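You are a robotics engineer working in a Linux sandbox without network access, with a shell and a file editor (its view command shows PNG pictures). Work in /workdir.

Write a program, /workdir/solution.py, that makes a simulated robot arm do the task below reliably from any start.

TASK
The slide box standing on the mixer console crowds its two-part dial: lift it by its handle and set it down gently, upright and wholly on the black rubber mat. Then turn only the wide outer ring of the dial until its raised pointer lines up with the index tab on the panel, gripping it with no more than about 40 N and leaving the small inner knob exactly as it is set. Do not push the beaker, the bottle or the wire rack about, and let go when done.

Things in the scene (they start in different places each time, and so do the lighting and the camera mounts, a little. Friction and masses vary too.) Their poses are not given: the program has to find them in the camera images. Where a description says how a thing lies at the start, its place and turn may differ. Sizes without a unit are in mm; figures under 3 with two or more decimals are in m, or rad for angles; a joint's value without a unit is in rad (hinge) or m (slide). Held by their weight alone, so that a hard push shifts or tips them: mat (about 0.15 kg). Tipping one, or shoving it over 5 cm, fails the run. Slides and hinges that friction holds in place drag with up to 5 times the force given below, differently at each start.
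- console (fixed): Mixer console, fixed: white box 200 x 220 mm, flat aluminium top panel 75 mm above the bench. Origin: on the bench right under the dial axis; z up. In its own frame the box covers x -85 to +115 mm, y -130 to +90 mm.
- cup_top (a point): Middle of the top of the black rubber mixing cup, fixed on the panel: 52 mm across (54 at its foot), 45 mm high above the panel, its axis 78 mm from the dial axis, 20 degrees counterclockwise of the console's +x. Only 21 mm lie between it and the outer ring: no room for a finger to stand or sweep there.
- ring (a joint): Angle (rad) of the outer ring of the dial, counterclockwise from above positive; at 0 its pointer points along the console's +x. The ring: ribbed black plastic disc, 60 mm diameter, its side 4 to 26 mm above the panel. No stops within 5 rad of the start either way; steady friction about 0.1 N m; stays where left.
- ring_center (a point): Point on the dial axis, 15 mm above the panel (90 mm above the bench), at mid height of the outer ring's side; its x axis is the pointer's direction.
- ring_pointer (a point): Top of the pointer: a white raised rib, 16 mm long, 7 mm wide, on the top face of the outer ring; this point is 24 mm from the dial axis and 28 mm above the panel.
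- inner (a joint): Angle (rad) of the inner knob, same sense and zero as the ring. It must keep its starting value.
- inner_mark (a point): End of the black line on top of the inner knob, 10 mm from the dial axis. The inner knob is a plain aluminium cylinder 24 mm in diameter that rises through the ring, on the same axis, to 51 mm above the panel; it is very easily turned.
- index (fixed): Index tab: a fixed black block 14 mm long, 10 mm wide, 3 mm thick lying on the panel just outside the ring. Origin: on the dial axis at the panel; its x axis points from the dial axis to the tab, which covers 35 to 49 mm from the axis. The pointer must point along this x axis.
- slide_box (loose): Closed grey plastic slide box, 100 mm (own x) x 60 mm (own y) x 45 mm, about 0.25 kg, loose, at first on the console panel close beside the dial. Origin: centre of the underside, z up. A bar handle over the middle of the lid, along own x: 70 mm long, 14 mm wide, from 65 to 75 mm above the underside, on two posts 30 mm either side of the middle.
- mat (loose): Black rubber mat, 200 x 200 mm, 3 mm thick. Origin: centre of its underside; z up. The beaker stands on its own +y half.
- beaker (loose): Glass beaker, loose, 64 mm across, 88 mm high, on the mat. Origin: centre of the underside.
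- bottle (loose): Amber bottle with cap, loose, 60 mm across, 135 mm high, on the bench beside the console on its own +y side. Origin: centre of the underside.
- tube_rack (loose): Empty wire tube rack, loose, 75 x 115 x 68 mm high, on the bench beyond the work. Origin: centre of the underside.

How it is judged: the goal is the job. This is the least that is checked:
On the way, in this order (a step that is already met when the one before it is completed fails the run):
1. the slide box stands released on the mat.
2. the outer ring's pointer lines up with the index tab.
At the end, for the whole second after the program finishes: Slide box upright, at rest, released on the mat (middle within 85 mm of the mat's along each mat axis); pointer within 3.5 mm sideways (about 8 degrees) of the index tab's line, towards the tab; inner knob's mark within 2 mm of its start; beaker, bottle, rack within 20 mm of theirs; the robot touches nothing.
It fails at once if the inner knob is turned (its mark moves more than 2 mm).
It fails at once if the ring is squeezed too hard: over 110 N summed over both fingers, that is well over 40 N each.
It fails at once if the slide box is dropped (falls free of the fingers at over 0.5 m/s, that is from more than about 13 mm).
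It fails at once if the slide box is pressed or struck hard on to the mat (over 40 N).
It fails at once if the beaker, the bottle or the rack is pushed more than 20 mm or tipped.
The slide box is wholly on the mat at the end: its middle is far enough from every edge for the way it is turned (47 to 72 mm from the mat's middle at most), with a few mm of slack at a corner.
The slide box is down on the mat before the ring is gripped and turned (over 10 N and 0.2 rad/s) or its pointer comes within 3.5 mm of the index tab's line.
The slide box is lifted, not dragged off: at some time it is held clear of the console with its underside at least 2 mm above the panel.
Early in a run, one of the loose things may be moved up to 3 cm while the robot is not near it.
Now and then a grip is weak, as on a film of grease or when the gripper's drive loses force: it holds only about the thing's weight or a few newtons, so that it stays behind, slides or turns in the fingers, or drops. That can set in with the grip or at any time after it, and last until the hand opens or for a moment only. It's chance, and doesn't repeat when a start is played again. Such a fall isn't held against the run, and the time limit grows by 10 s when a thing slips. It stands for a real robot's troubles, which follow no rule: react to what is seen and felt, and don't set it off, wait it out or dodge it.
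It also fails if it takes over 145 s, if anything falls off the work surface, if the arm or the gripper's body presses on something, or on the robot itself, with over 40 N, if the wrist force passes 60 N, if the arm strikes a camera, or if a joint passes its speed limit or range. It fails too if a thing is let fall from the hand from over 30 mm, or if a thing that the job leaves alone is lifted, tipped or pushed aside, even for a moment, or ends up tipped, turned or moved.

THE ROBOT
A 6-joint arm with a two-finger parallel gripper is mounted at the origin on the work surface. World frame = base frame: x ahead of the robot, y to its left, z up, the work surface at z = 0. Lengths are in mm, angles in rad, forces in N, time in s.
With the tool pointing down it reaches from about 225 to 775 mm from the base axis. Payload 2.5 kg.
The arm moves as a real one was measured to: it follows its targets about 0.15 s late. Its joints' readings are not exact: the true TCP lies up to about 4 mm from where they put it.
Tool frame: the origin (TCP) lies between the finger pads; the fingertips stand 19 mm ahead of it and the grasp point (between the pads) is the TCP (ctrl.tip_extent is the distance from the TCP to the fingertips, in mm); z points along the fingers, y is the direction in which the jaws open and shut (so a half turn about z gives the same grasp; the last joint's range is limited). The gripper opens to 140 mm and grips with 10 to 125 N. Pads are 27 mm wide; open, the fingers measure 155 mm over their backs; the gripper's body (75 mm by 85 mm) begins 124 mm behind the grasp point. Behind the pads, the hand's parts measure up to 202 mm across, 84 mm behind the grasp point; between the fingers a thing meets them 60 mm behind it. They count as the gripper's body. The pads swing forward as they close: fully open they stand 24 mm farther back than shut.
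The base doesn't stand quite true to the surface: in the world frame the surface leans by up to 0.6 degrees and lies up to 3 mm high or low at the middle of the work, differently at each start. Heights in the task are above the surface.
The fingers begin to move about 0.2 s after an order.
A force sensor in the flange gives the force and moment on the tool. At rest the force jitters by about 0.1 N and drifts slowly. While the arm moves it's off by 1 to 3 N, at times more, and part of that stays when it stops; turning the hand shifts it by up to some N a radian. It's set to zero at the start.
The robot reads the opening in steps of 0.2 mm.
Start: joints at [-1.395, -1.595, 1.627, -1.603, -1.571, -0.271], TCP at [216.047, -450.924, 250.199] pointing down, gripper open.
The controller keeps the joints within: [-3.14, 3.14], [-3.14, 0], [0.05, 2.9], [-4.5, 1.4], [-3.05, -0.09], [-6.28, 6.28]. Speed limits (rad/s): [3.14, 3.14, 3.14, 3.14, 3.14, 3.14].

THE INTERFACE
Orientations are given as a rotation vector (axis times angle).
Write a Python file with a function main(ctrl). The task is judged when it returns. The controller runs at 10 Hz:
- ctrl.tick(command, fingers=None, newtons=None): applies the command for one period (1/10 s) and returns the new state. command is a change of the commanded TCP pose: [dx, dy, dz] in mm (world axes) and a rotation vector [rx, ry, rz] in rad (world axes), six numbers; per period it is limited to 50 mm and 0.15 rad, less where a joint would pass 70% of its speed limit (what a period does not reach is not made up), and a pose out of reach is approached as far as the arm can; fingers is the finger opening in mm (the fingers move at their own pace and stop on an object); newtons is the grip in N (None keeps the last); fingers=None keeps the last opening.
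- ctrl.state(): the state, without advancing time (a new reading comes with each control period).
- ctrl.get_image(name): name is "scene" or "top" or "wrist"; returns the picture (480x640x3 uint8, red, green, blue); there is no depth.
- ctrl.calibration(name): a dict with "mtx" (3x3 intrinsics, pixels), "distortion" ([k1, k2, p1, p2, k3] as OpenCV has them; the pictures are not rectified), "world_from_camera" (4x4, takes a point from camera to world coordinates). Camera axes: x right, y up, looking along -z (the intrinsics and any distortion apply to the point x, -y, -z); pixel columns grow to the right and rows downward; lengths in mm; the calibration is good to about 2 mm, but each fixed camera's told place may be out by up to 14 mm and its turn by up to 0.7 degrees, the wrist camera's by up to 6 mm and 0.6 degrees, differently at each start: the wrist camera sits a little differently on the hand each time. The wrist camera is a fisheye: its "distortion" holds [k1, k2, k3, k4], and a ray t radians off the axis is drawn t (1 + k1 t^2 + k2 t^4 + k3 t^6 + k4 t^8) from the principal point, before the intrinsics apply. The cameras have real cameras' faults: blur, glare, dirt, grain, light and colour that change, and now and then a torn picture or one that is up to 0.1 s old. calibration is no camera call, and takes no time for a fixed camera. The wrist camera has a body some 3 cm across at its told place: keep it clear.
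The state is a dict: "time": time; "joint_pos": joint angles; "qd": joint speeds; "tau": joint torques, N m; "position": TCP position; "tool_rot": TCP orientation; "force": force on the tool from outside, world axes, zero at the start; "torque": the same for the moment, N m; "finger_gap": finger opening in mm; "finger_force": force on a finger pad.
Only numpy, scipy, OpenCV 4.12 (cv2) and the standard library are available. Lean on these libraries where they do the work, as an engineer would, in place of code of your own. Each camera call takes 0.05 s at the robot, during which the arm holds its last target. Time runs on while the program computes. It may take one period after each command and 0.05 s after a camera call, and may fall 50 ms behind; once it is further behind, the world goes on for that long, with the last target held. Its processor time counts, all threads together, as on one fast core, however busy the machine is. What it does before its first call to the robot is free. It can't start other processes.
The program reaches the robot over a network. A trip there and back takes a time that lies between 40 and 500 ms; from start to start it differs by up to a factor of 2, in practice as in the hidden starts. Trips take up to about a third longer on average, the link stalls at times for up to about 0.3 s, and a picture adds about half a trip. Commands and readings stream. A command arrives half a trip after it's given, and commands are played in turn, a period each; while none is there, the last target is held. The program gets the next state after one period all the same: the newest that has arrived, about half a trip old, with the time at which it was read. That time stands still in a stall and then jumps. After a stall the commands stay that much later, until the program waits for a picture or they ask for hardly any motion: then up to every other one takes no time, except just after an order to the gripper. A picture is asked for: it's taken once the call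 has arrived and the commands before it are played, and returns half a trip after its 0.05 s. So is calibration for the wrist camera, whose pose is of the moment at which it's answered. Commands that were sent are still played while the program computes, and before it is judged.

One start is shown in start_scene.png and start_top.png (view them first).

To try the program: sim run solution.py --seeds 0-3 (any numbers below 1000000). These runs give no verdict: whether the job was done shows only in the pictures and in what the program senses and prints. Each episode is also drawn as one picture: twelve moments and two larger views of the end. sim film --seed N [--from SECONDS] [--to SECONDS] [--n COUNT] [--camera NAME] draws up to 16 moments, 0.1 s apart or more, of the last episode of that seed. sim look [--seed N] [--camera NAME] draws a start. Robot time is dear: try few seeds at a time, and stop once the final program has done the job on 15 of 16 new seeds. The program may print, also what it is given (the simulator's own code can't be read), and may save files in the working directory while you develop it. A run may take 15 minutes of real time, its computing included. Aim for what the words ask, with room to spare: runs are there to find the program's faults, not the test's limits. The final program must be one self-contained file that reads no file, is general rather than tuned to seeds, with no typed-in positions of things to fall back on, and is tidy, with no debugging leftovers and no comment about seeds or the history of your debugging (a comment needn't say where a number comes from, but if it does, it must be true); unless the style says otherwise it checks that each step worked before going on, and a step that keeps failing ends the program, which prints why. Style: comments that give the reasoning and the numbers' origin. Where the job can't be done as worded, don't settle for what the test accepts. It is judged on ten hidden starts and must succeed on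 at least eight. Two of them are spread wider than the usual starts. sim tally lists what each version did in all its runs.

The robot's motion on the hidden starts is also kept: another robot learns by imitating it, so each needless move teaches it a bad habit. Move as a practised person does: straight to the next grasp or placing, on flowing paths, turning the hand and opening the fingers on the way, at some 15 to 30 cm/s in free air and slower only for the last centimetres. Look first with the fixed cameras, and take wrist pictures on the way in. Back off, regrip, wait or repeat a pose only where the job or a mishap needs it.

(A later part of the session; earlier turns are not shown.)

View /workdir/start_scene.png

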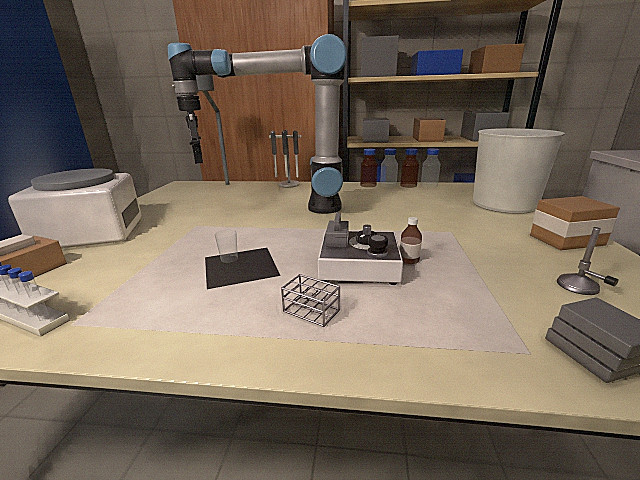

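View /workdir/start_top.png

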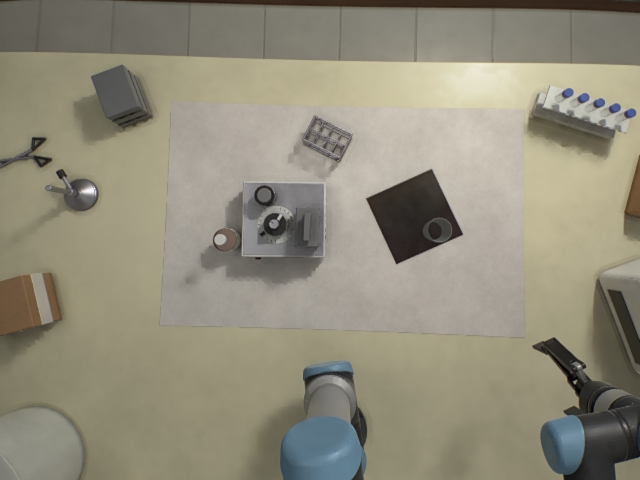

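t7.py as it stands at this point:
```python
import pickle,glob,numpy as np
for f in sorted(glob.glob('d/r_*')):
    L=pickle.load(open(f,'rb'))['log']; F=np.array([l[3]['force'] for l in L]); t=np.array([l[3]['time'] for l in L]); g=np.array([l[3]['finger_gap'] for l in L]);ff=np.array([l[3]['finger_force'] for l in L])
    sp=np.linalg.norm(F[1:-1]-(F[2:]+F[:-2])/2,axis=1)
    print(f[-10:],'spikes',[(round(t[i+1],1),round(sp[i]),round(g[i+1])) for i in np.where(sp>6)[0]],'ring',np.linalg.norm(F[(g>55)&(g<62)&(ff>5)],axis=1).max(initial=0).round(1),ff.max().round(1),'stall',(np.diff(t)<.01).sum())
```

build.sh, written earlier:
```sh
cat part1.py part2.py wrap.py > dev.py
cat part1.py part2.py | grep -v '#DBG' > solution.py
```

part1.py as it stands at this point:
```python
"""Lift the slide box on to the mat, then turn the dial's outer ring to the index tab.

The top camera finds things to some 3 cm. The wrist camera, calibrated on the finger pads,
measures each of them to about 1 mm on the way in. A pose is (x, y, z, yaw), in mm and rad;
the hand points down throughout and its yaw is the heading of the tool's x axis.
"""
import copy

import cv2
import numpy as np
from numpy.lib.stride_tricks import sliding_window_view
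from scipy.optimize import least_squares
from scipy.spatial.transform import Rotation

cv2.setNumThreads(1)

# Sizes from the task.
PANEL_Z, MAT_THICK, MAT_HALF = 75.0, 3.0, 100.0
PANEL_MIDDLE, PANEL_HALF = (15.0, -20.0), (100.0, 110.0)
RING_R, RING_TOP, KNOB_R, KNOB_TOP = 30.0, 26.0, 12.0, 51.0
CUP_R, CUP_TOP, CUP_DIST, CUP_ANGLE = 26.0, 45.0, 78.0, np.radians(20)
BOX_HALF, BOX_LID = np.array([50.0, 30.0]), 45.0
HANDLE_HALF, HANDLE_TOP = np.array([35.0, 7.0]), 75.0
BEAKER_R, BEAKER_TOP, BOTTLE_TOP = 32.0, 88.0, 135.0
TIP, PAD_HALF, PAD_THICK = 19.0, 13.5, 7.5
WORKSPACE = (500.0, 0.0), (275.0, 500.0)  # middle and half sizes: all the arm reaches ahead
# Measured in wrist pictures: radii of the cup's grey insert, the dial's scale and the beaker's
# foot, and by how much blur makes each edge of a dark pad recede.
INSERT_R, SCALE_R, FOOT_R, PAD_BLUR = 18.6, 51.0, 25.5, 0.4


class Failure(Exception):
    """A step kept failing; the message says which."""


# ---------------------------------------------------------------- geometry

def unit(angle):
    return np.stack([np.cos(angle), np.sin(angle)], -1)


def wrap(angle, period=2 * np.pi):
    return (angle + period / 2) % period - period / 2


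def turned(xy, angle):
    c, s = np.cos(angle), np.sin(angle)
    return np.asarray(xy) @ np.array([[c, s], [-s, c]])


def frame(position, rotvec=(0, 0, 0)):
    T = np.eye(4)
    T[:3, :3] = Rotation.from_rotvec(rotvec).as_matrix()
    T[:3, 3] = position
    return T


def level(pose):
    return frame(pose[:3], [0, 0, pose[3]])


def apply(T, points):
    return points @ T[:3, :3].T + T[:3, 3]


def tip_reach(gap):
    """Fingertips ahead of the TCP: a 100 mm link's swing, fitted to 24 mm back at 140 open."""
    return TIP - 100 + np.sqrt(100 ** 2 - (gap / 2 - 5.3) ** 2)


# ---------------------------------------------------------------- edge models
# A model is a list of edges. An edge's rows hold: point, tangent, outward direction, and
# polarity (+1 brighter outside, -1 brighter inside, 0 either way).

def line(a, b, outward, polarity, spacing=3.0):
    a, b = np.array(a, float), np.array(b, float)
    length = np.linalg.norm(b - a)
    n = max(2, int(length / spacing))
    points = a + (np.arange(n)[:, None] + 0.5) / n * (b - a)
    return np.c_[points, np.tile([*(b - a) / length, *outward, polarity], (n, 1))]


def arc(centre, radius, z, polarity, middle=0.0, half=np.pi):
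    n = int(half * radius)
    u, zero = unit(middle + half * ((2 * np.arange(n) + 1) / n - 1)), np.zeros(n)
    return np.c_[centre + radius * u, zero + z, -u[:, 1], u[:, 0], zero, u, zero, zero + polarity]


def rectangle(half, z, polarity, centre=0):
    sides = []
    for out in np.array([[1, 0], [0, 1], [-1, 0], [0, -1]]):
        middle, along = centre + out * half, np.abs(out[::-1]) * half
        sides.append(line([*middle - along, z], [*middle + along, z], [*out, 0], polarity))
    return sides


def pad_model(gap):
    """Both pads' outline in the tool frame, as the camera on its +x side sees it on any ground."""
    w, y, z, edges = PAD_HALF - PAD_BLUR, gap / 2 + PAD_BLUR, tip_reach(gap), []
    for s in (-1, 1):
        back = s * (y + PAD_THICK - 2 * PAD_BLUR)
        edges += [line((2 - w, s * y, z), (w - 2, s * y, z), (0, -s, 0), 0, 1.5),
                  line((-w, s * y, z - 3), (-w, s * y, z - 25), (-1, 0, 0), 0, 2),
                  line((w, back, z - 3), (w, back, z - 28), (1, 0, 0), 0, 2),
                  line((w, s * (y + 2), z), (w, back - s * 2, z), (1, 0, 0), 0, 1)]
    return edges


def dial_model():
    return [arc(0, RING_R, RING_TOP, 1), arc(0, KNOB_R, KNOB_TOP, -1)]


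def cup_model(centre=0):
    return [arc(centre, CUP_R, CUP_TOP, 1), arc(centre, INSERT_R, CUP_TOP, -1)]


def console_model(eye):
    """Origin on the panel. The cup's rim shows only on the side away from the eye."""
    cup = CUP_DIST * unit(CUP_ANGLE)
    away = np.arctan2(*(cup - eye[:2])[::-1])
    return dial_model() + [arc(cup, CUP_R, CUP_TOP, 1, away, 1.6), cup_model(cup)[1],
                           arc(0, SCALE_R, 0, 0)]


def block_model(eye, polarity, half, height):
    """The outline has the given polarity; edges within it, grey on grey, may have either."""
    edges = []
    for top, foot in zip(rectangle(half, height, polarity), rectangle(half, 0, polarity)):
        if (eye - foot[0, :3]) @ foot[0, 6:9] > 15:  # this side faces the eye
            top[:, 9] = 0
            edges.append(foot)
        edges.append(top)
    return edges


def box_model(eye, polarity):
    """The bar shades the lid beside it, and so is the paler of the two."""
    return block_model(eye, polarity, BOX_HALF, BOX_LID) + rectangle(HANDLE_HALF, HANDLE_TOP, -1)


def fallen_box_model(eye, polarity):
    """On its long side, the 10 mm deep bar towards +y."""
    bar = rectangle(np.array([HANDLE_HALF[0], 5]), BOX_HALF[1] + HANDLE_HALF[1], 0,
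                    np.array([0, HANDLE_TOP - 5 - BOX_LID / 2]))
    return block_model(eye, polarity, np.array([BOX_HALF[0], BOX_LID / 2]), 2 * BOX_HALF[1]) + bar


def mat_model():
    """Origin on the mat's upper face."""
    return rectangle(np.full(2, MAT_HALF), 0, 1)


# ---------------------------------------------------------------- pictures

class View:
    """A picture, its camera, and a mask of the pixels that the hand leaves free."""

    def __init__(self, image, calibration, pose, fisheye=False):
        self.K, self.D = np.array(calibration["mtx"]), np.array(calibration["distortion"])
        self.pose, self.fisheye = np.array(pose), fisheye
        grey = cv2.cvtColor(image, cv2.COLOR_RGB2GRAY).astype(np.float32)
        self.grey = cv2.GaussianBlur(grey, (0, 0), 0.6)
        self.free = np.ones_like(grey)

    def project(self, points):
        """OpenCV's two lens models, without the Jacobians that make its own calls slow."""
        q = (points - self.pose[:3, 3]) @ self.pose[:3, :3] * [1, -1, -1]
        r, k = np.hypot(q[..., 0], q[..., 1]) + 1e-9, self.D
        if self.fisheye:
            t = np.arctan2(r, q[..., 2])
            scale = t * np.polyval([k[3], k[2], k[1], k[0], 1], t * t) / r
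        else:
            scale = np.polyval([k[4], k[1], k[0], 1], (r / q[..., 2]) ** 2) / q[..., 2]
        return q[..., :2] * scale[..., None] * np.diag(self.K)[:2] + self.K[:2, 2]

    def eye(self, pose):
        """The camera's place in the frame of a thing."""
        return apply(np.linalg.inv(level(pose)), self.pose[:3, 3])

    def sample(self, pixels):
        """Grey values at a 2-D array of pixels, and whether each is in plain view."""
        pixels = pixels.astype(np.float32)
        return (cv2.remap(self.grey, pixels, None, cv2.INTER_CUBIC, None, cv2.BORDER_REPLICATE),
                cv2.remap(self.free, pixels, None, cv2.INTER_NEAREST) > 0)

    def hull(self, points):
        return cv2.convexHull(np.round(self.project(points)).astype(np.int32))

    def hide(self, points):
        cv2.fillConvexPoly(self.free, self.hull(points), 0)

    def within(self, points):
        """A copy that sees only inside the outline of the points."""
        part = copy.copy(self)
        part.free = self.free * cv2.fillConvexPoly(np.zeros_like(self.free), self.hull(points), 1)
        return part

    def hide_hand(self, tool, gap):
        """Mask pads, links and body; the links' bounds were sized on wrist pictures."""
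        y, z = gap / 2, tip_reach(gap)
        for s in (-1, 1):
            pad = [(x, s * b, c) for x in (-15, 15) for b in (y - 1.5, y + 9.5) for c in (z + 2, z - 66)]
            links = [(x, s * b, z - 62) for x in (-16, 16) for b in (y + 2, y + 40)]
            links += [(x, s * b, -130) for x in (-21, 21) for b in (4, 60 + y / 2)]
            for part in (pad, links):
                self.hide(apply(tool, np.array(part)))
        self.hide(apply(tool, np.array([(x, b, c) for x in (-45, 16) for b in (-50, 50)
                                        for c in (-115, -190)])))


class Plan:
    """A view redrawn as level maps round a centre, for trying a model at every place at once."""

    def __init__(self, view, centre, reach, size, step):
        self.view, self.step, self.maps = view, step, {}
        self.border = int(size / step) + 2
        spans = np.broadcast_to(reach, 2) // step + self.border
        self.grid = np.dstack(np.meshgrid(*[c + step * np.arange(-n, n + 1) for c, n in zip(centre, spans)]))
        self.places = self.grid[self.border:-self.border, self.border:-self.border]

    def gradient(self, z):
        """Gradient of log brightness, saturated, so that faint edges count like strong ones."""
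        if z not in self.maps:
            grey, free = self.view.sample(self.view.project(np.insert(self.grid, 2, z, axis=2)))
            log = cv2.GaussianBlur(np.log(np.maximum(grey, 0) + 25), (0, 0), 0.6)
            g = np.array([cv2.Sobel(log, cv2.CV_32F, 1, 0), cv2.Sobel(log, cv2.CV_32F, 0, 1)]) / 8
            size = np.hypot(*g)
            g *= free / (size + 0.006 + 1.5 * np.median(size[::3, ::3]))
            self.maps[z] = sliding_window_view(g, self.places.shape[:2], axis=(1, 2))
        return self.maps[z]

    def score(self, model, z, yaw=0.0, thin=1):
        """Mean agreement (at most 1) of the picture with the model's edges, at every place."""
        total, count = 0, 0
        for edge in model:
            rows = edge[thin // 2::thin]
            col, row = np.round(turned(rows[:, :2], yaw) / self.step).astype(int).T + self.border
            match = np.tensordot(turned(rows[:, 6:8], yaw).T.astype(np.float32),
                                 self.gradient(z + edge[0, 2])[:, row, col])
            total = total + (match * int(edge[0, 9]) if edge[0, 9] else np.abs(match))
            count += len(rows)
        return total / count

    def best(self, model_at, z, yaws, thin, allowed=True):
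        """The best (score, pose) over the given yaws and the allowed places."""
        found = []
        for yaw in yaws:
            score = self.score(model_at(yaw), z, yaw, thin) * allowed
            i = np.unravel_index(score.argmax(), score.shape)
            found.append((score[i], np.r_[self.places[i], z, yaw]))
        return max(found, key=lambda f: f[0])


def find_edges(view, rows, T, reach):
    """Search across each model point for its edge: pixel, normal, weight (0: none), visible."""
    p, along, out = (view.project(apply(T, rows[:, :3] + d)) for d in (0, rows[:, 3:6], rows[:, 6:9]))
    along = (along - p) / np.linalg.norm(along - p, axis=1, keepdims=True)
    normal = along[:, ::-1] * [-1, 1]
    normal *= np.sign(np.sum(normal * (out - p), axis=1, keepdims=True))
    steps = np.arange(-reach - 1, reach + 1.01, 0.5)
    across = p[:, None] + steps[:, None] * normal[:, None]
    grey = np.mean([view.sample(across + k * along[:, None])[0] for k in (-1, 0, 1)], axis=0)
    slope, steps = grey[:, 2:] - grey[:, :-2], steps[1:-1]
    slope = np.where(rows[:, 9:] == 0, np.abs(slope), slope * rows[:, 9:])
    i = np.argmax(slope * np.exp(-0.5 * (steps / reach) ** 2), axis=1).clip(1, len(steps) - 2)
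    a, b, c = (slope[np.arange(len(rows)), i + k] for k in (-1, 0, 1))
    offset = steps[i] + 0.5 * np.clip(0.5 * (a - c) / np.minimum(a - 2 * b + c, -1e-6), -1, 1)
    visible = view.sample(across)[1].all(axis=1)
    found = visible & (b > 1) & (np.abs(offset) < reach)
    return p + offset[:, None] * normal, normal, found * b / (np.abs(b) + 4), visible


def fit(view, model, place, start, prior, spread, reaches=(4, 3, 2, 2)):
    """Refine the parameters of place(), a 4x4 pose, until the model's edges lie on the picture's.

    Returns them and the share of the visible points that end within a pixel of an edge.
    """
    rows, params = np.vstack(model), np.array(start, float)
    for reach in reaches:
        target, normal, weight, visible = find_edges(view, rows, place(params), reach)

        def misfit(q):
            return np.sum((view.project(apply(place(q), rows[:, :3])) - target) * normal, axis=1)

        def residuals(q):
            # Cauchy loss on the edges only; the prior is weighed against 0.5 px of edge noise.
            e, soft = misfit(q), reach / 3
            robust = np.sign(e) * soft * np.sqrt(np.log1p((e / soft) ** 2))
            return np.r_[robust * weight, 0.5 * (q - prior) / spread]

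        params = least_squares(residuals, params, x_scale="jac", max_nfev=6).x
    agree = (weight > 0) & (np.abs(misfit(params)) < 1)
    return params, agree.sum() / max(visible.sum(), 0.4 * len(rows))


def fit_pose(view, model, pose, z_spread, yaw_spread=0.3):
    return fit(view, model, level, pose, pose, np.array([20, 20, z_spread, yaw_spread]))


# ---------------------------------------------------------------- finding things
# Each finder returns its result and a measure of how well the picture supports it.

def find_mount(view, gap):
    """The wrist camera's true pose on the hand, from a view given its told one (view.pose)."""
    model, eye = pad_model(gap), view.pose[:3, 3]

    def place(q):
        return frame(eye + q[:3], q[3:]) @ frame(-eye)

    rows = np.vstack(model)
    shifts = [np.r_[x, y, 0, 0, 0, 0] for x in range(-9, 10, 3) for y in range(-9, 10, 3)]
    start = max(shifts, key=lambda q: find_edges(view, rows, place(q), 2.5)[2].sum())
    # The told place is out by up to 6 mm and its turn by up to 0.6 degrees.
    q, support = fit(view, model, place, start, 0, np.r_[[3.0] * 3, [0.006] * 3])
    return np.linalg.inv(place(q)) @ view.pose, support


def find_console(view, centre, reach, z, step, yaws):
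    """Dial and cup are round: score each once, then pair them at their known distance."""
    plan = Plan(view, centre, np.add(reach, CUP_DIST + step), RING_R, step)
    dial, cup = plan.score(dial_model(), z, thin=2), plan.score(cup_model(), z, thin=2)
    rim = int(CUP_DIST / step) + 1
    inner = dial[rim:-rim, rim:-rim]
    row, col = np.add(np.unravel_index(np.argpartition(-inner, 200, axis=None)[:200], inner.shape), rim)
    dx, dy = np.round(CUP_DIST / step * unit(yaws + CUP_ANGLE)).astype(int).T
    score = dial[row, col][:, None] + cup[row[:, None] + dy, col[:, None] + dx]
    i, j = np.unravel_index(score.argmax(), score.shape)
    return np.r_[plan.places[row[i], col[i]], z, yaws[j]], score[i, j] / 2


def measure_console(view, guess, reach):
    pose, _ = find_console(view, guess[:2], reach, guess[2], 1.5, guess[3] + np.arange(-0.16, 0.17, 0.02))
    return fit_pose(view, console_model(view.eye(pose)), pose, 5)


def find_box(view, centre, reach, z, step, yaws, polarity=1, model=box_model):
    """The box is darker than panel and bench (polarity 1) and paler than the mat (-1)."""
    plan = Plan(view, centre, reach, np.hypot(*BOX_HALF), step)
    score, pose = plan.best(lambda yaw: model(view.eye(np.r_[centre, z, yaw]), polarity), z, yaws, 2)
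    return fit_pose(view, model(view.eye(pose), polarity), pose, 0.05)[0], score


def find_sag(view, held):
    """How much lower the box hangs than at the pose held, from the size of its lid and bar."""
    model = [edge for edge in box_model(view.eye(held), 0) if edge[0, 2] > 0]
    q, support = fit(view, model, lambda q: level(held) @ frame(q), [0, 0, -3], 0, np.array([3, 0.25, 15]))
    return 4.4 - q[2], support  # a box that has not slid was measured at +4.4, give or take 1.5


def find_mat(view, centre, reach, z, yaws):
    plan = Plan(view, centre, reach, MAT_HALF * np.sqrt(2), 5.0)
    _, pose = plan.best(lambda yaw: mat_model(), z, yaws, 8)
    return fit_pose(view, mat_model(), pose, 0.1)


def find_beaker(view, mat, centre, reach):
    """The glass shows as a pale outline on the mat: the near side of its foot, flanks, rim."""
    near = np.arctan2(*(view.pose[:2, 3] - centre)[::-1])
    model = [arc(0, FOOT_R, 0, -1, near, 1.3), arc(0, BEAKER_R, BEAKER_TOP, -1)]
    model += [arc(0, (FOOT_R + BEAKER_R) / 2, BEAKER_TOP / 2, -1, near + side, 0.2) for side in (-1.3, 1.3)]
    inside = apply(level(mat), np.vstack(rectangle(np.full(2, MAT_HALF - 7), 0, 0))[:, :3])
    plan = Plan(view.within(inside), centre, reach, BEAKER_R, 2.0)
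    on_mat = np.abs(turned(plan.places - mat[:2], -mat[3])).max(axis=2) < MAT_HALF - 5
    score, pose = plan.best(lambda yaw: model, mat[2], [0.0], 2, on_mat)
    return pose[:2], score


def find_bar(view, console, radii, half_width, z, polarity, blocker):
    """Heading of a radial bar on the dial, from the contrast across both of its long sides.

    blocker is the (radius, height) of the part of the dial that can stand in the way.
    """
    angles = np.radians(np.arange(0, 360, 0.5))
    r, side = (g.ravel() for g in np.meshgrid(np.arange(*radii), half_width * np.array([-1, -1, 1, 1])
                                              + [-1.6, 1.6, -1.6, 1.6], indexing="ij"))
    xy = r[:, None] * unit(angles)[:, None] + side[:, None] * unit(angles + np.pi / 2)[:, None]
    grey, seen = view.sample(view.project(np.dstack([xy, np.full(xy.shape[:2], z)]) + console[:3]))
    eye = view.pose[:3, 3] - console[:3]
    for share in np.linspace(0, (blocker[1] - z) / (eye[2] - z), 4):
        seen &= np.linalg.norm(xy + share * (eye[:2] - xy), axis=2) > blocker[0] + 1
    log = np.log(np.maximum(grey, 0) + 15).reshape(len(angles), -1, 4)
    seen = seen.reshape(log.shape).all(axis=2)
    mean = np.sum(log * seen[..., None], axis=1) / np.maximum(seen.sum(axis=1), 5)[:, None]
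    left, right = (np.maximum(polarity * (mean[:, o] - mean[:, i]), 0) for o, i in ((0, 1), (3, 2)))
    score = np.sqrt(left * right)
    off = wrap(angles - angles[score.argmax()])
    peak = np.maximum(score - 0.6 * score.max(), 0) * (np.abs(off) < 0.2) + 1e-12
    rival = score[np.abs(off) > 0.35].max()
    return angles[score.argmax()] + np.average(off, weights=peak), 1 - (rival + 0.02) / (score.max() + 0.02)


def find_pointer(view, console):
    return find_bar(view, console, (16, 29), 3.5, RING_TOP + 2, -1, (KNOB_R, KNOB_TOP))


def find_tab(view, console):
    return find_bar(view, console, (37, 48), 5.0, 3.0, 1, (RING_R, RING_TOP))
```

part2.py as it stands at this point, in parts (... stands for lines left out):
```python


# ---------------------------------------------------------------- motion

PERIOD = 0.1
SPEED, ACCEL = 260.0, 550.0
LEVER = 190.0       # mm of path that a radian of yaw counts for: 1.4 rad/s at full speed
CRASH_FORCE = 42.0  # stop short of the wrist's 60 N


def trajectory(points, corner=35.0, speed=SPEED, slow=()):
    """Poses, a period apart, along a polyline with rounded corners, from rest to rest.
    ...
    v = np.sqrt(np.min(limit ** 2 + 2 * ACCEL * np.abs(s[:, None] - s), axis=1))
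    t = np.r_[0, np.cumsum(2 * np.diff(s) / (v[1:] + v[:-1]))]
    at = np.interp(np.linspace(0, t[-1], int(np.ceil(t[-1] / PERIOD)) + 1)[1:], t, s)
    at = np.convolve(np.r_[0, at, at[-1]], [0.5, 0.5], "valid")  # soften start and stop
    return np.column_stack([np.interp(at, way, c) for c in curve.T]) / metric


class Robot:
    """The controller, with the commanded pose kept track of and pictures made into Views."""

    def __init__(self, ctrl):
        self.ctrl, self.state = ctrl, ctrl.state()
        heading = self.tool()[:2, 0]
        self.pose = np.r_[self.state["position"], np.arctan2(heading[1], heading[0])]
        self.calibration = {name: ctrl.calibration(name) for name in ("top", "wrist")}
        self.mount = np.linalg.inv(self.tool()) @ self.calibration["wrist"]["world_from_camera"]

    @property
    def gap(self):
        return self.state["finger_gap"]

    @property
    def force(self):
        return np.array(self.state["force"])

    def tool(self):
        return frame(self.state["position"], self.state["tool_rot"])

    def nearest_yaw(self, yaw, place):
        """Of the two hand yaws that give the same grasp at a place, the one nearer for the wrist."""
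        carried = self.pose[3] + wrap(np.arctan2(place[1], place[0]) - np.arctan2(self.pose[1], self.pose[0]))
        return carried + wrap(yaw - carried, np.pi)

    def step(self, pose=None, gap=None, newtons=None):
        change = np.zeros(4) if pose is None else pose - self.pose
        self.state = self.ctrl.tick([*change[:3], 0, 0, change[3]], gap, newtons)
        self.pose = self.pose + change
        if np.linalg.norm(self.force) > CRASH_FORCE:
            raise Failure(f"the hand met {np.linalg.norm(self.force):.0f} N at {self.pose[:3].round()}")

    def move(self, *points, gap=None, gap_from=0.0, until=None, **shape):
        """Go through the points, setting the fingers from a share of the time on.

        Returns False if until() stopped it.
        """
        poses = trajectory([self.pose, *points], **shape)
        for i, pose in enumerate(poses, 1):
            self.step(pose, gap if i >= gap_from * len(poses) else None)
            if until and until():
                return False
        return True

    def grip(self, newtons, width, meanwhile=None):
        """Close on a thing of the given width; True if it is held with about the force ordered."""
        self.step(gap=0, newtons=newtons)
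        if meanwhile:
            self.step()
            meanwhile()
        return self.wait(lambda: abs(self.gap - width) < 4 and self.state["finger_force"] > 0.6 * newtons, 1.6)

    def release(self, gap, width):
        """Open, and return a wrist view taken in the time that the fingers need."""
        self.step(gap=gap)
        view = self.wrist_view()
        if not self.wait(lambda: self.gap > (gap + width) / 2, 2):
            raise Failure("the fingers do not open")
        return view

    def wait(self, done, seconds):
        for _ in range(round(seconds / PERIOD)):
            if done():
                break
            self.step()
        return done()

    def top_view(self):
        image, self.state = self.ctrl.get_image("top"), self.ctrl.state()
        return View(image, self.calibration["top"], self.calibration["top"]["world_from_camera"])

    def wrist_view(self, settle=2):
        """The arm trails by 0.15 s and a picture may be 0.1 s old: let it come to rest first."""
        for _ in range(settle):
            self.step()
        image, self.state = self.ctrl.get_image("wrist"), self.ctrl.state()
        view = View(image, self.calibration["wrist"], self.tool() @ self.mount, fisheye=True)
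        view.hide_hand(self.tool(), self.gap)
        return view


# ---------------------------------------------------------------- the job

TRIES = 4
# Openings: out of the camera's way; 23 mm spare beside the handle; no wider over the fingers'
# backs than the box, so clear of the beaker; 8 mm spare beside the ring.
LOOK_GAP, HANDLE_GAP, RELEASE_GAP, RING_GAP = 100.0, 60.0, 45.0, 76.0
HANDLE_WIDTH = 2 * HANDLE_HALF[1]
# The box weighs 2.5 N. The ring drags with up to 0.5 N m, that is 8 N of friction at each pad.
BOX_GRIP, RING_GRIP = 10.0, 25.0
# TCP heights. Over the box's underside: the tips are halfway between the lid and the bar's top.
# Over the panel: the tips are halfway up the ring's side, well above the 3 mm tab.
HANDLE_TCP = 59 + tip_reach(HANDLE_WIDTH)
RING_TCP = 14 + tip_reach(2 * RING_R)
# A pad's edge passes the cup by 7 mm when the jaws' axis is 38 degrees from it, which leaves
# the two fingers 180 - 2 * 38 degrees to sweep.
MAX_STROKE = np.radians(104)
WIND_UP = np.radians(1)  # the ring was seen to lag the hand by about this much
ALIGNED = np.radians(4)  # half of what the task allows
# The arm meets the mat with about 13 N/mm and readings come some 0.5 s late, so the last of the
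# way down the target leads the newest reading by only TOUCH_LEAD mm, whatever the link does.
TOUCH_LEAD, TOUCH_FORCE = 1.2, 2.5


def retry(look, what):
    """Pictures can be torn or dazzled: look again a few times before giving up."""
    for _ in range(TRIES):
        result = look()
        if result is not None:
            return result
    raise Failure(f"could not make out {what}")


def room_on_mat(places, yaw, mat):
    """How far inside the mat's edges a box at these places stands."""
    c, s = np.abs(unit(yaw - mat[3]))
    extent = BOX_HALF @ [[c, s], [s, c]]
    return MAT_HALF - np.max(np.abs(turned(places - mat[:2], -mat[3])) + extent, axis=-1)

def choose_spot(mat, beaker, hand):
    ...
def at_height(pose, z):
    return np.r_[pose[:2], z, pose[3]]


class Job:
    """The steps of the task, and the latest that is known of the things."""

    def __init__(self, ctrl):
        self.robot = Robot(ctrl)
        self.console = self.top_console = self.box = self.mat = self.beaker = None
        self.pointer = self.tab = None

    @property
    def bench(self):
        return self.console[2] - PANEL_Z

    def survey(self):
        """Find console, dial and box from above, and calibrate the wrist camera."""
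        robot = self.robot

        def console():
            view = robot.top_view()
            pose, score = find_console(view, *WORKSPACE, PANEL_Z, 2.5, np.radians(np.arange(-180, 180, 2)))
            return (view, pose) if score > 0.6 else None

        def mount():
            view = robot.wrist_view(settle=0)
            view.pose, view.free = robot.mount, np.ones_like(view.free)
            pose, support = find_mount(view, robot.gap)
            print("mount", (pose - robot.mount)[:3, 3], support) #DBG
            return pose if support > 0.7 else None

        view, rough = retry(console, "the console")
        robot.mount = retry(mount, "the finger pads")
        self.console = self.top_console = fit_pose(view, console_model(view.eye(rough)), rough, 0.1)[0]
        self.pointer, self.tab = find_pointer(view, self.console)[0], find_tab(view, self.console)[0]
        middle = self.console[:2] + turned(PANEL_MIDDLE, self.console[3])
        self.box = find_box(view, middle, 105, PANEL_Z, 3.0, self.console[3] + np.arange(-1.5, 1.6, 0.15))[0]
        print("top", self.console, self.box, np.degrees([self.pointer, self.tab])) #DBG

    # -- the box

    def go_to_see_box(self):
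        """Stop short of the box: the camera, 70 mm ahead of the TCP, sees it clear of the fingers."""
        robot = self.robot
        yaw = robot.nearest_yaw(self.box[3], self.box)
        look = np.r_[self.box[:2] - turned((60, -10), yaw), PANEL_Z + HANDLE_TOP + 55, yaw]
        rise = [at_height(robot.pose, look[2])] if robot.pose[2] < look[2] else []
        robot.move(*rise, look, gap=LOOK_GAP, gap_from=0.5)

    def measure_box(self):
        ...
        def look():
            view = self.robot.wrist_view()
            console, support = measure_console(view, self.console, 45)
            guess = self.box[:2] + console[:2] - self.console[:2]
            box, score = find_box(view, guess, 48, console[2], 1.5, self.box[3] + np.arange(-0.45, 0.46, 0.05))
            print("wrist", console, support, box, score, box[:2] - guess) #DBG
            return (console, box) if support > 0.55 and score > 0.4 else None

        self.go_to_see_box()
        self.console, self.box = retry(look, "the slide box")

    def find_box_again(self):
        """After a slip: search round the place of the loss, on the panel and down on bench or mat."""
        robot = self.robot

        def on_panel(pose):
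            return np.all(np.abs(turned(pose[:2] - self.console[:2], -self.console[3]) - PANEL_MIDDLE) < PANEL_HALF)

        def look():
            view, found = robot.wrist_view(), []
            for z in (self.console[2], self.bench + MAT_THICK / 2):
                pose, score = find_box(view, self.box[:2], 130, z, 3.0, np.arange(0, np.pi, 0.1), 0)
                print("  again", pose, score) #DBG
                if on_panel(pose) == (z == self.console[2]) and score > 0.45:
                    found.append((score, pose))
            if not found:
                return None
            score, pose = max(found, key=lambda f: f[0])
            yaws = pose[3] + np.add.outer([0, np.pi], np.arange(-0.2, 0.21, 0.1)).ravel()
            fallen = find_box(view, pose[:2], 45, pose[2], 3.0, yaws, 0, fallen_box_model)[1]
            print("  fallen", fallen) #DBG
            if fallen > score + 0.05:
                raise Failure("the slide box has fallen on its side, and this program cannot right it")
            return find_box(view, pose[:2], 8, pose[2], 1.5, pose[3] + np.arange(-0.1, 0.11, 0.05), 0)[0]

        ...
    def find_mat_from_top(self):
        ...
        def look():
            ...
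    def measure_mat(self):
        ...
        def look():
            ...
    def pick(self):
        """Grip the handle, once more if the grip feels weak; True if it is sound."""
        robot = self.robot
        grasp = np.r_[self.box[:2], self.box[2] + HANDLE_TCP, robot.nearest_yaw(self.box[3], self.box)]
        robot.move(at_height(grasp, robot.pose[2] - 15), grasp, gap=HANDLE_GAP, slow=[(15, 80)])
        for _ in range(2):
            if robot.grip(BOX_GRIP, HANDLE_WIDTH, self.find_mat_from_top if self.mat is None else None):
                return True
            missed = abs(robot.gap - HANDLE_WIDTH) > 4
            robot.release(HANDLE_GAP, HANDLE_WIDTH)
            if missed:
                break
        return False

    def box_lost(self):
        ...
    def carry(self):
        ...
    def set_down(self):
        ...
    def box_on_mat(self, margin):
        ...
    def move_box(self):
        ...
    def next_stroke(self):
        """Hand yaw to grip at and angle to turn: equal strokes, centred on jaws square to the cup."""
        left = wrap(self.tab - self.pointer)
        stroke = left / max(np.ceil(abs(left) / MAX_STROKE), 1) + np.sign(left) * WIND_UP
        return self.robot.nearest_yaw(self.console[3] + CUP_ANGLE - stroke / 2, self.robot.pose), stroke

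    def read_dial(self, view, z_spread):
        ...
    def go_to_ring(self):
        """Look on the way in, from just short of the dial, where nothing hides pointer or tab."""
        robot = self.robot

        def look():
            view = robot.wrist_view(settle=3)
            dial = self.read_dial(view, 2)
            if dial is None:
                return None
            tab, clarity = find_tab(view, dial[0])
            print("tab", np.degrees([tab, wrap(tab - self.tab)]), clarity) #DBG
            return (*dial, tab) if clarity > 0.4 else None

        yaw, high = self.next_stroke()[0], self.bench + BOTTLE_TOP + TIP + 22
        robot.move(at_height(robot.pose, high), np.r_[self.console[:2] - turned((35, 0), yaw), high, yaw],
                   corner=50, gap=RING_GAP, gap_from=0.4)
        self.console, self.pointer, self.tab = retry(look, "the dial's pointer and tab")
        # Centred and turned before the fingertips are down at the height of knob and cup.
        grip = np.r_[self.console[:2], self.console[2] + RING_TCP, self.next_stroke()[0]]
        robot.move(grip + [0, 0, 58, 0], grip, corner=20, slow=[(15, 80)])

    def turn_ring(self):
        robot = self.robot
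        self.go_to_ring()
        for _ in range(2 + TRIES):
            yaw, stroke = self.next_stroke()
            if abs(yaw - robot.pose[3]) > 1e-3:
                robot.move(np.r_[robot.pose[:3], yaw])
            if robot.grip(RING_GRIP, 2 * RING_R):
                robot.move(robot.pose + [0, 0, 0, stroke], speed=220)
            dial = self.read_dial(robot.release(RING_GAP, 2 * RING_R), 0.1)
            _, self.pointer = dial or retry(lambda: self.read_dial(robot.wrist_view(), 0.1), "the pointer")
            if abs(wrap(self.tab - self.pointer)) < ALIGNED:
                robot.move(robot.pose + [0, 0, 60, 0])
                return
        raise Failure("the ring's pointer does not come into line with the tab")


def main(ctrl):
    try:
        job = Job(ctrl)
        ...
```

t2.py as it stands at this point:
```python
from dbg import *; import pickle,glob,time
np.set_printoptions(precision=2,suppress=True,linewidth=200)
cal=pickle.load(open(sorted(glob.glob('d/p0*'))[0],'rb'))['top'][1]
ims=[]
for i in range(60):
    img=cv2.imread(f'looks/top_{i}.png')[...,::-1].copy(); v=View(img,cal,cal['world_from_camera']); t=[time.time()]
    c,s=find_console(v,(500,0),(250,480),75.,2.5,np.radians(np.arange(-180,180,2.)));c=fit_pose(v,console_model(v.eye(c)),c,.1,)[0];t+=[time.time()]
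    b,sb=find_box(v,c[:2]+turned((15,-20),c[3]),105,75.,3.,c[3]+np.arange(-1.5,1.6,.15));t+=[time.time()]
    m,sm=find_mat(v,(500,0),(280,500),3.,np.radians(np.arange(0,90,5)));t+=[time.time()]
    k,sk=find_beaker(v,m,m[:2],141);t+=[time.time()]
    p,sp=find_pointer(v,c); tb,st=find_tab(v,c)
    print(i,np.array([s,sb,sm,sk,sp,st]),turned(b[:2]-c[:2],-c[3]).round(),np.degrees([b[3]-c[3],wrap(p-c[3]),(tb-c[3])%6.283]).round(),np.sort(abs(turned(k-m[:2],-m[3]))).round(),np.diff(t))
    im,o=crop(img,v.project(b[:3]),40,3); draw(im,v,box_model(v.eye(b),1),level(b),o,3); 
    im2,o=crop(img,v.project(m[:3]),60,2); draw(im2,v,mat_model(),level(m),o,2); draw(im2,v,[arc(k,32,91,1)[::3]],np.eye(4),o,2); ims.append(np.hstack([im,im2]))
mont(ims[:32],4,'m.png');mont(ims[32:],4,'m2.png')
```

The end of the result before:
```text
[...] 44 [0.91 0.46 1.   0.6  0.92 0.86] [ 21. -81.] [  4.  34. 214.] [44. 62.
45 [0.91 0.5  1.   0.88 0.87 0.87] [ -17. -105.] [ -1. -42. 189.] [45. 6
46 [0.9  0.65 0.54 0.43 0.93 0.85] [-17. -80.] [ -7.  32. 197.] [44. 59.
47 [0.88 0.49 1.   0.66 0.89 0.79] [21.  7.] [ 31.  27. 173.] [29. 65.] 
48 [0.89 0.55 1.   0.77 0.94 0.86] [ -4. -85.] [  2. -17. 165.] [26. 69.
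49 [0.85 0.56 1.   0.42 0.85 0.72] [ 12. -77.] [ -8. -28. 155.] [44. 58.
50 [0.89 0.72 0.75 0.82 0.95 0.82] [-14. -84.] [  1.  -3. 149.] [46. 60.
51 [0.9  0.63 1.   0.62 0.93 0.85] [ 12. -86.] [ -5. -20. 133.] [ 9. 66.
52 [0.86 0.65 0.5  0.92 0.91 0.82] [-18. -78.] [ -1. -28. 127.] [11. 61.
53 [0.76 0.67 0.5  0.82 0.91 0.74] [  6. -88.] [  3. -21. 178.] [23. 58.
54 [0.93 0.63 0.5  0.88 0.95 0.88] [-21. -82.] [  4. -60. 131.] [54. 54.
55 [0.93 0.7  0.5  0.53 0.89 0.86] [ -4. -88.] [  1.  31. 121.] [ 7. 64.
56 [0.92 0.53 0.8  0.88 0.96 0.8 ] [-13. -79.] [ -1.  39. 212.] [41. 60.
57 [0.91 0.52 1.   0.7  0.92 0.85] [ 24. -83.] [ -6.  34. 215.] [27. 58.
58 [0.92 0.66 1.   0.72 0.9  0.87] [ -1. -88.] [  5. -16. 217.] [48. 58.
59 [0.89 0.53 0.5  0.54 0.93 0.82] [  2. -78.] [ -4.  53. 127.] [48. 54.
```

```bash
cd /workdir; python3 - <<'E'
s=open('part1.py').read()
a=s.index("def find_box("); b=s.index("def find_sag")
s=s[:a]+'''def find_box(view, centre, reach, z, step, yaws, polarity, model=box_model, console=None):
    """The box is darker than the panel (polarity 1) and paler than the mat (-1).

    Given the console, only places where the box can stand on it are tried.
    """
    plan = Plan(view, centre, reach, np.hypot(*BOX_HALF), step)
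    allowed = True if console is None else can_stand(plan.places, console)
    score, pose = plan.best(lambda yaw: model(view.eye(np.r_[centre, z, yaw]), polarity), z, yaws, 2, allowed)
    return fit_pose(view, model(view.eye(pose), polarity), pose, 0.05)[0], score


'''+s[b:]
s=s.replace('''def tip_reach(gap):''','''def over_panel(places, console):
    return np.all(np.abs(turned(places - console[:2], -console[3]) - PANEL_MIDDLE) < PANEL_HALF, axis=-1)


def can_stand(places, console):
    """Where on the panel the box's middle can be, clear of ring and cup."""
    cup = console[:2] + CUP_DIST * unit(console[3] + CUP_ANGLE)
    clear = [np.linalg.norm(places - c, axis=-1) > CUP_R + BOX_HALF[1] for c in (console[:2], cup)]
    return over_panel(places, console) & clear[0] & clear[1]


def tip_reach(gap):''')
s=s.replace('"""The wrist camera\'s true pose on the hand, from a view given its told one (view.pose)."""','"""The wrist camera\'s true pose on the hand, from a view that bears the told one."""')
open('part1.py','w').write(s)

s=open('part2.py').read()
a=s.index("class Robot:"); b=s.index("# ---------------------------------------------------------------- the job")
s=s[:a]+'''class Robot:
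    """The controller, with the commanded pose kept track of and pictures made into Views."""

    def __init__(self, ctrl):
        self.ctrl, self.state = ctrl, ctrl.state()
        self.pose = self.reading()
        self.calibration = {name: ctrl.calibration(name) for name in ("top", "wrist")}
        self.told_mount = np.linalg.inv(self.tool()) @ self.calibration["wrist"]["world_from_camera"]
        self.mount = None
        self.pressed = 0

    @property
    def gap(self):
        return self.state["finger_gap"]

    @property
    def force(self):
        return np.array(self.state["force"])

    def tool(self):
        return frame(self.state["position"], self.state["tool_rot"])

    def reading(self):
        tool = self.tool()
        return np.r_[tool[:3, 3], np.arctan2(tool[1, 0], tool[0, 0])]

    def nearest_yaw(self, yaw, place=None):
        """Of the two hand yaws that give the same grasp, the one that needs less turning.

        Given a place, the turn that the base makes on the way there is taken along.
        """
        now = self.pose[3]
        if place is not None:
            now += wrap(np.arctan2(place[1], place[0]) - np.arctan2(self.pose[1], self.pose[0]))
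        return now + wrap(yaw - now, np.pi)

    def step(self, pose=None, gap=None, newtons=None):
        change = np.zeros(4) if pose is None else pose - self.pose
        self.state = self.ctrl.tick([*change[:3], 0, 0, change[3]], gap, newtons)
        self.pose = self.pose + change
        # The jolt of closing fingers shows in a single reading; pressing on something lasts.
        self.pressed = self.pressed + 1 if np.linalg.norm(self.force) > CRASH_FORCE else 0
        if self.pressed > 3:
            raise Failure(f"the hand presses on something at {self.pose[:3].round()}")

    def move(self, *points, gap=None, gap_from=0.0, until=None, **shape):
        """Go through the points, setting the fingers from a share of the time on.

        Returns False if until() stopped it.
        """
        poses = trajectory([self.pose, *points], **shape)
        for i, pose in enumerate(poses, 1):
            self.step(pose, gap if i >= gap_from * len(poses) else None)
            if until and until():
                return False
        return True

    def twist(self, angle):
        """Turn something on a fixed axis. The target follows the arm's give, which eases side loads."""
        for pose in trajectory([self.pose, self.pose + [0, 0, 0, angle]], speed=220):
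            give = self.reading()[:3] - self.pose[:3]
            self.step(np.r_[self.pose[:3] + 0.3 * give, pose[3]])

    def wait(self, done, seconds):
        for _ in range(round(seconds / PERIOD)):
            if done():
                break
            self.step()
        return done()

    def grip(self, newtons, width, stages=(), meanwhile=None):
        """Close, by way of the openings in stages; True if the width is held with the force ordered."""
        for gap in (*stages, 0):
            self.step(gap=gap, newtons=newtons)
        if meanwhile:
            self.step()
            meanwhile()
        return self.wait(lambda: abs(self.gap - width) < 4 and self.state["finger_force"] > 0.6 * newtons, 1.6)

    def release(self, gap, width):
        """Open, and return a wrist view taken in the time that the fingers need."""
        self.step(gap=gap)
        view = self.wrist_view()
        if not self.wait(lambda: self.gap > (gap + width) / 2, 2):
            raise Failure("the fingers do not open")
        return view

    def top_view(self):
        image, self.state = self.ctrl.get_image("top"), self.ctrl.state()
        return View(image, self.calibration["top"], self.calibration["top"]["world_from_camera"])

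    def wrist_view(self, settle=2):
        """The arm trails by 0.15 s and a picture may be 0.1 s old: let it come to rest first.

        The first picture, taken with the fingers wide, also calibrates the camera.
        """
        for _ in range(settle):
            self.step()
        for _ in range(TRIES):
            image, self.state = self.ctrl.get_image("wrist"), self.ctrl.state()
            view = View(image, self.calibration["wrist"], self.told_mount, fisheye=True)
            if self.mount is None:
                mount, support = find_mount(view, self.gap)
                print("mount", (mount - self.told_mount)[:3, 3], support) #DBG
                if support < 0.6:
                    continue
                self.mount = mount
            view.pose = self.tool() @ self.mount
            view.hide_hand(self.tool(), self.gap)
            return view
        raise Failure("could not make out the finger pads")


'''+s[b:]
s=s.replace("TRIES = 4\n","").replace("PERIOD = 0.1\n","PERIOD, TRIES = 0.1, 4\n")
a=s.index("    def survey"); b=s.index("    # -- the box")
s=s[:a]+'''    def survey(self):
        """Find console, pointer, tab and box from above, well enough to plan the ways to them."""
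        def look():
            view = self.robot.top_view()
            pose, score = find_console(view, *WORKSPACE, PANEL_Z, 2.5, np.radians(np.arange(-180, 180, 2)))
            return (view, pose) if score > 0.6 else None

        view, rough = retry(look, "the console")
        console = self.console = self.top_console = fit_pose(view, console_model(view.eye(rough)), rough, 0.1)[0]
        self.pointer, self.tab = find_pointer(view, console)[0], find_tab(view, console)[0]
        middle, yaws = console[:2] + turned(PANEL_MIDDLE, console[3]), console[3] + np.arange(-1.5, 1.6, 0.1)
        self.box = find_box(view, middle, 115, PANEL_Z, 3.0, yaws, 1, console=console)[0]
        print("top", self.console, self.box, np.degrees([self.pointer, self.tab])) #DBG

'''+s[b:]
s=s.replace("box, score = find_box(view, guess, 48, console[2], 1.5, self.box[3] + np.arange(-0.45, 0.46, 0.05))","""yaws = self.box[3] + np.arange(-0.45, 0.46, 0.05)
            box, score = find_box(view, guess, 62, console[2], 1.5, yaws, 1, console=console)""")
s=s.replace('''        def on_panel(pose):
            return np.all(np.abs(turned(pose[:2] - self.console[:2], -self.console[3]) - PANEL_MIDDLE) < PANEL_HALF)

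''','').replace("on_panel(pose) ==","over_panel(pose[:2], self.console) ==").replace("pose[:2], 45, pose[2], 3.0","pose[:2], 60, pose[2], 3.0")
s=s.replace("HANDLE_WIDTH, self.find_mat_from_top if self.mat is None else None)","HANDLE_WIDTH, meanwhile=self.find_mat_from_top if self.mat is None else None)")
s=s.replace('''        robot = self.robot
        if robot.gap < HANDLE_WIDTH - 5:
            return True
        heading = robot.tool()[:2, 0]
        self.box = np.r_[robot.state["position"][:2], self.box[2], np.arctan2(heading[1], heading[0])]
        return False''','''        if self.robot.gap < HANDLE_WIDTH - 5:
            return True
        self.box = self.robot.reading() - [0, 0, HANDLE_TCP, 0]
        return False''')
s=s.replace("stroke / 2, self.robot.pose), stroke","stroke / 2), stroke")
a=s.index("        # Centred and turned before"); b=s.index("def main")
s=s[:a]+'''        # Centred and turned before the fingertips are down at the height of knob and cup.
        grip = self.grip_pose()
        robot.move(grip + [0, 0, 58, 0], grip, corner=20, slow=[(15, 80)])

    def grip_pose(self):
        return np.r_[self.console[:2], self.console[2] + RING_TCP, self.next_stroke()[0]]

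    def turn_ring(self):
        """Stroke by stroke, reading the pointer after each, so that a slip is simply made up."""
        robot = self.robot
        self.go_to_ring()
        for _ in range(2 + TRIES):
            if robot.grip(RING_GRIP, 2 * RING_R, RING_STAGES):
                robot.twist(self.next_stroke()[1])
            dial = self.read_dial(robot.release(RING_GAP, 2 * RING_R), 0.1)
            self.console, self.pointer = dial or retry(lambda: self.read_dial(robot.wrist_view(), 0.1), "the pointer")
            if abs(wrap(self.tab - self.pointer)) < ALIGNED:
                robot.move(robot.pose + [0, 0, 60, 0])
                return
            robot.move(self.grip_pose())
        raise Failure("the ring's pointer does not come into line with the tab")


'''+s[b:]
s=s.replace("HANDLE_WIDTH = 2","RING_STAGES = (66.0, 62.5, 59.5)  # shut at full pace, the fingers jolt the ring\nHANDLE_WIDTH = 2")
open('part2.py','w').write(s)
E
sh build.sh; sed -i 's/np.arange(-1.5,1.6,.15))/np.arange(-1.5,1.6,.1),1,console=c)/' t2.py; python3 t2.py | awk -F'[][]' '{print $1,$4}' | tr '\n' ';'; echo
sim run dev.py --seeds 102,108,109,110 2>&1 | tee -a runs.log | grep -v drawn; python3 t7.py | tail -4| sed 's/np.float64//g'
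```

```text
0  -16. -81.;1  -11. -84.;2    8. -82.;3    6. -80.;4   14. -76.;5   24. -78.;6   24. -81.;7   -2. -84.;8  -10. -79.;9   16. -79.;10   21. -85.;11   -7. -85.;12  -10. -85.;13   -0. -80.;14   12. -85.;15   22. -86.;16   10. -81.;17   25. -79.;18   19. -79.;19   -7. -85.;20  -16. -86.;21  -11. -79.;22   -6. -86.;23   -1. -84.;24  -19. -78.;25   14. -85.;26     4. -113.;27   19. -85.;28  -17. -76.;29   18. -81.;30   -3. -83.;31  -13. -85.;32   21. -86.;33   -5. -91.;34  -12. -76.;35   -5. -89.;36   21. -87.;37  -14. -82.;38   11. -83.;39  -10. -88.;40  -20. -89.;41   -1. -81.;42   15. -81.;43   -8. -84.;44   21. -81.;45   -17. -105.;46  -17. -80.;47   16. -81.;48   -4. -85.;49   12. -77.;50  -14. -84.;51   12. -86.;52  -18. -78.;53    6. -88.;54  -21. -82.;55   -4. -88.;56  -13. -79.;57   24. -83.;58   -1. -88.;59    2. -78.;
seed 102: ran (28.16 s, 0.38 s of it while the program computed)
  peaks (forces smoothed over 0.04 s; joint_speed as a share of its limit): {'wrist_N': 23.86, 'joint_speed': 0.41}
  printed:
    top [466.86 125.2   74.98  -0.19] [456.9   44.81  75.    -0.08] [348.86 186.32]
    mount [-1.49  0.75 -6.88] 0.9615384615384616
    wrist [458.17 120.32  71.05  -0.19] 0.8948717948717949 [446.86  39.3   71.05  -0.08] 0.62050503 [-1.35 -0.64]
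    top mat [ 604.39 -272.95    2.97    0.41] 1.0 [ 542.39 -232.95] 0.7568814
    sag 2.562262771656038 0.9411764705882353
    wrist mat [ 595.3  -282.2    -0.93    0.4 ] 1.0 [ 549.65 -257.66] 0.14088061 [ 16. -16.] [-0.4  -4.37  0.04 -0.01]
    touch -1.8924123222000588 room 29.532371141583937 r 678.2072845382055 12.0917
    placed [-0.52 -0.26 -0.01  0.  ] 0.44517136
    dial [458.18 119.65  71.86  -0.19] [ 0.02 -0.67  0.81  0.  ] 0.8564102564102564 161.73684062457008 0.9361360476243573 16.3167
    tab [185.9   -0.41] 0.8571931034170919
    dial [456.59 121.39  71.89  -0.19] [-1.59  1.74  0.04 -0.  ] 0.8491803278688524 79.39215028685122 0.9562280514438268 20.7
    dial [456.59 121.27  71.93  -0.19] [-0.   -0.12  0.03 -0.  ] 0.8594771241830066 0.7917636855990449 0.9574002832274947 25.7833
    Done: the pointer is +0.8 degrees from the tab.
    d/r_1799220263319.pkl
seed 108: ran (30.12 s, 0.42 s of it while the program computed)
  peaks (forces smoothed over 0.04 s; joint_speed as a share of its limit): {'wrist_N': 16.85, 'joint_speed': 0.43}
  printed:
    top [495.38 164.23  74.99  -0.13] [469.84  86.75  75.    -0.17] [327.65 150.87]
    mount [ 4.35  0.82 -5.39] 0.8461538461538461
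    wrist [498.97 174.4   76.27  -0.14] 0.7974358974358975 [471.83  96.76  76.27  -0.18] 0.7238431 [-1.59 -0.15]
    top mat [ 614.44 -270.4     3.      0.9 ] 1.0 [ 602.44 -336.4 ] 0.48041022
    sag 2.098052876141386 0.8157894736842105
    wrist mat [ 618.48 -260.01    3.88    0.89] 1.0 [ 607.63 -327.85] 0.47871464 [ 2. -2.] [ 0.45  0.23 -0.4  -0.01]
    touch 0.14673914374124308 room 25.733106531637347 r 662.8826037832964 12.45
    placed [-0.29  0.17  0.   -0.01] 0.52995944
    dial [497.47 175.57  75.65  -0.15] [-1.49  1.17 -0.62 -0.01] 0.823076923076923 174.58832073459968 0.955387847424876 17.0833
    tab [150.54  -0.34] 0.8702106915082322
    dial [496.   175.97  75.77  -0.14] [-1.47  0.4   0.12  0.01] 0.6646153846153846 85.9093577170059 0.8990510023812823 21.9833
    dial [496.02 175.89  75.87  -0.14] [ 0.02 -0.08  0.1   0.  ] 0.6901840490797546 0.7068895287587128 0.9368185191154388 27.6083
    Done: the pointer is +0.7 degrees from the tab.
    d/r_1799220272931.pkl
seed 109: ran (29.49 s, 0.33 s of it while the program computed)
  peaks (forces smoothed over 0.04 s; joint_speed as a share of its limit): {'wrist_N': 13.54, 'joint_speed': 0.41}
  printed:
    top [ 479.11 -236.64   74.98   -0.14] [ 455.76 -317.     75.     -0.04] [ 29.02 178.08]
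    mount [-0.88 -4.63 -1.63] 1.0
    wrist [ 486.39 -216.67   79.1    -0.15] 0.7974358974358975 [ 462.2  -296.88   79.1    -0.05] 0.7916803 [-0.84  0.14]
    top mat [647.01 153.21   2.96   0.03] 1.0 [599.01 211.21] 0.6639844
    sag -1.2159362154146764 0.9
    wrist mat [654.07 175.71   5.07   0.02] 1.0 [610.6  236.13] 0.24284245 [4. 2.] [-0.22  2.52 -2.   -0.01]
    touch -1.3556075199657727 room 24.776933442955624 r 646.681182053067 12.6583
    placed [-0.77 -0.2   0.01 -0.  ] 0.5051689
    dial [ 484.79 -216.41   78.68   -0.16] [-1.61  0.25 -0.41 -0.  ] 0.8384615384615385 -149.12058397565391 0.9537142402175971 16.9917
    tab [176.51  -1.56] 0.8671437586956043
    dial [ 484.56 -216.4    78.73   -0.15] [-0.22  0.01  0.05  0.  ] 0.8742331288343558 -72.05744428617899 0.8832956194711052 21.6833
    dial [ 484.58 -216.37   78.76   -0.15] [0.02 0.04 0.03 0.  ] 0.8773006134969326 -1.5559355437325524 0.7765441440499739 26.9583
    Done: the pointer is -1.6 degrees from the tab.
    d/r_1799220279176.pkl
seed 110: ran (22.89 s, 0.4 s of it while the program computed)
  peaks (forces smoothed over 0.04 s; joint_speed as a share of its limit): {'wrist_N': 15.69, 'joint_speed': 0.36}
  printed:
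    top [ 446.56 -197.75   74.98    0.01] [ 454.33 -283.24   75.     -0.01] [ 56.94 124.11]
    mount [ 3.51 -0.09 -0.  ] 1.0
    wrist [ 472.7  -197.88   73.4     0.01] 0.8948717948717949 [ 480.32 -283.6    73.4    -0.02] 0.45025942 [-0.16 -0.22]
    top mat [555.91 287.66   2.95   1.27] 1.0 [503.91 327.66] 0.586366
    sag 0.9858161204453615 0.8181818181818182
    wrist mat [582.24 293.45   4.98   1.27] 1.0 [548.58 293.89] 0.041659545 [ 18. -40.] [ 0.19  5.92  3.6  -0.01]
    touch -1.4599197115036588 room 20.765148283652678 r 640.8675937159597 12.05
    placed [-0.66 -0.73 -0.    0.01] 0.47778806
    dial [ 471.12 -197.83   72.96    0.  ] [-1.58  0.05 -0.44 -0.  ] 0.8743589743589744 -65.63586634476087 0.9532906747600737 16.3083
    tab [122.72  -1.39] 0.8515434689865786
    dial [ 470.38 -197.22   72.97   -0.01] [-0.74  0.62  0.01 -0.01] 0.8953846153846153 0.051167922324681404 0.9009596786036269 20.5167
    Done: the pointer is +0.1 degrees from the tab.
    d/r_1799220241560.pkl
4 run
241560.pkl spikes [((12.4), 9, 13), ((12.9), 7, 45), ((18.1), 9, 59)] ring 17.7 25.0 stall 0
263319.pkl spikes [((12.4), 7, 13), ((17.9), 12, 63), ((18.0), 9, 60), ((18.1), 9, 59), ((23.1), 6, 60), ((23.2), 6, 58)] ring 32.3 25.7 stall 0
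272931.pkl spikes [] ring 16.5 25.6 stall 0
279176.pkl spikes [] ring 7.8 25.3 stall 0
```

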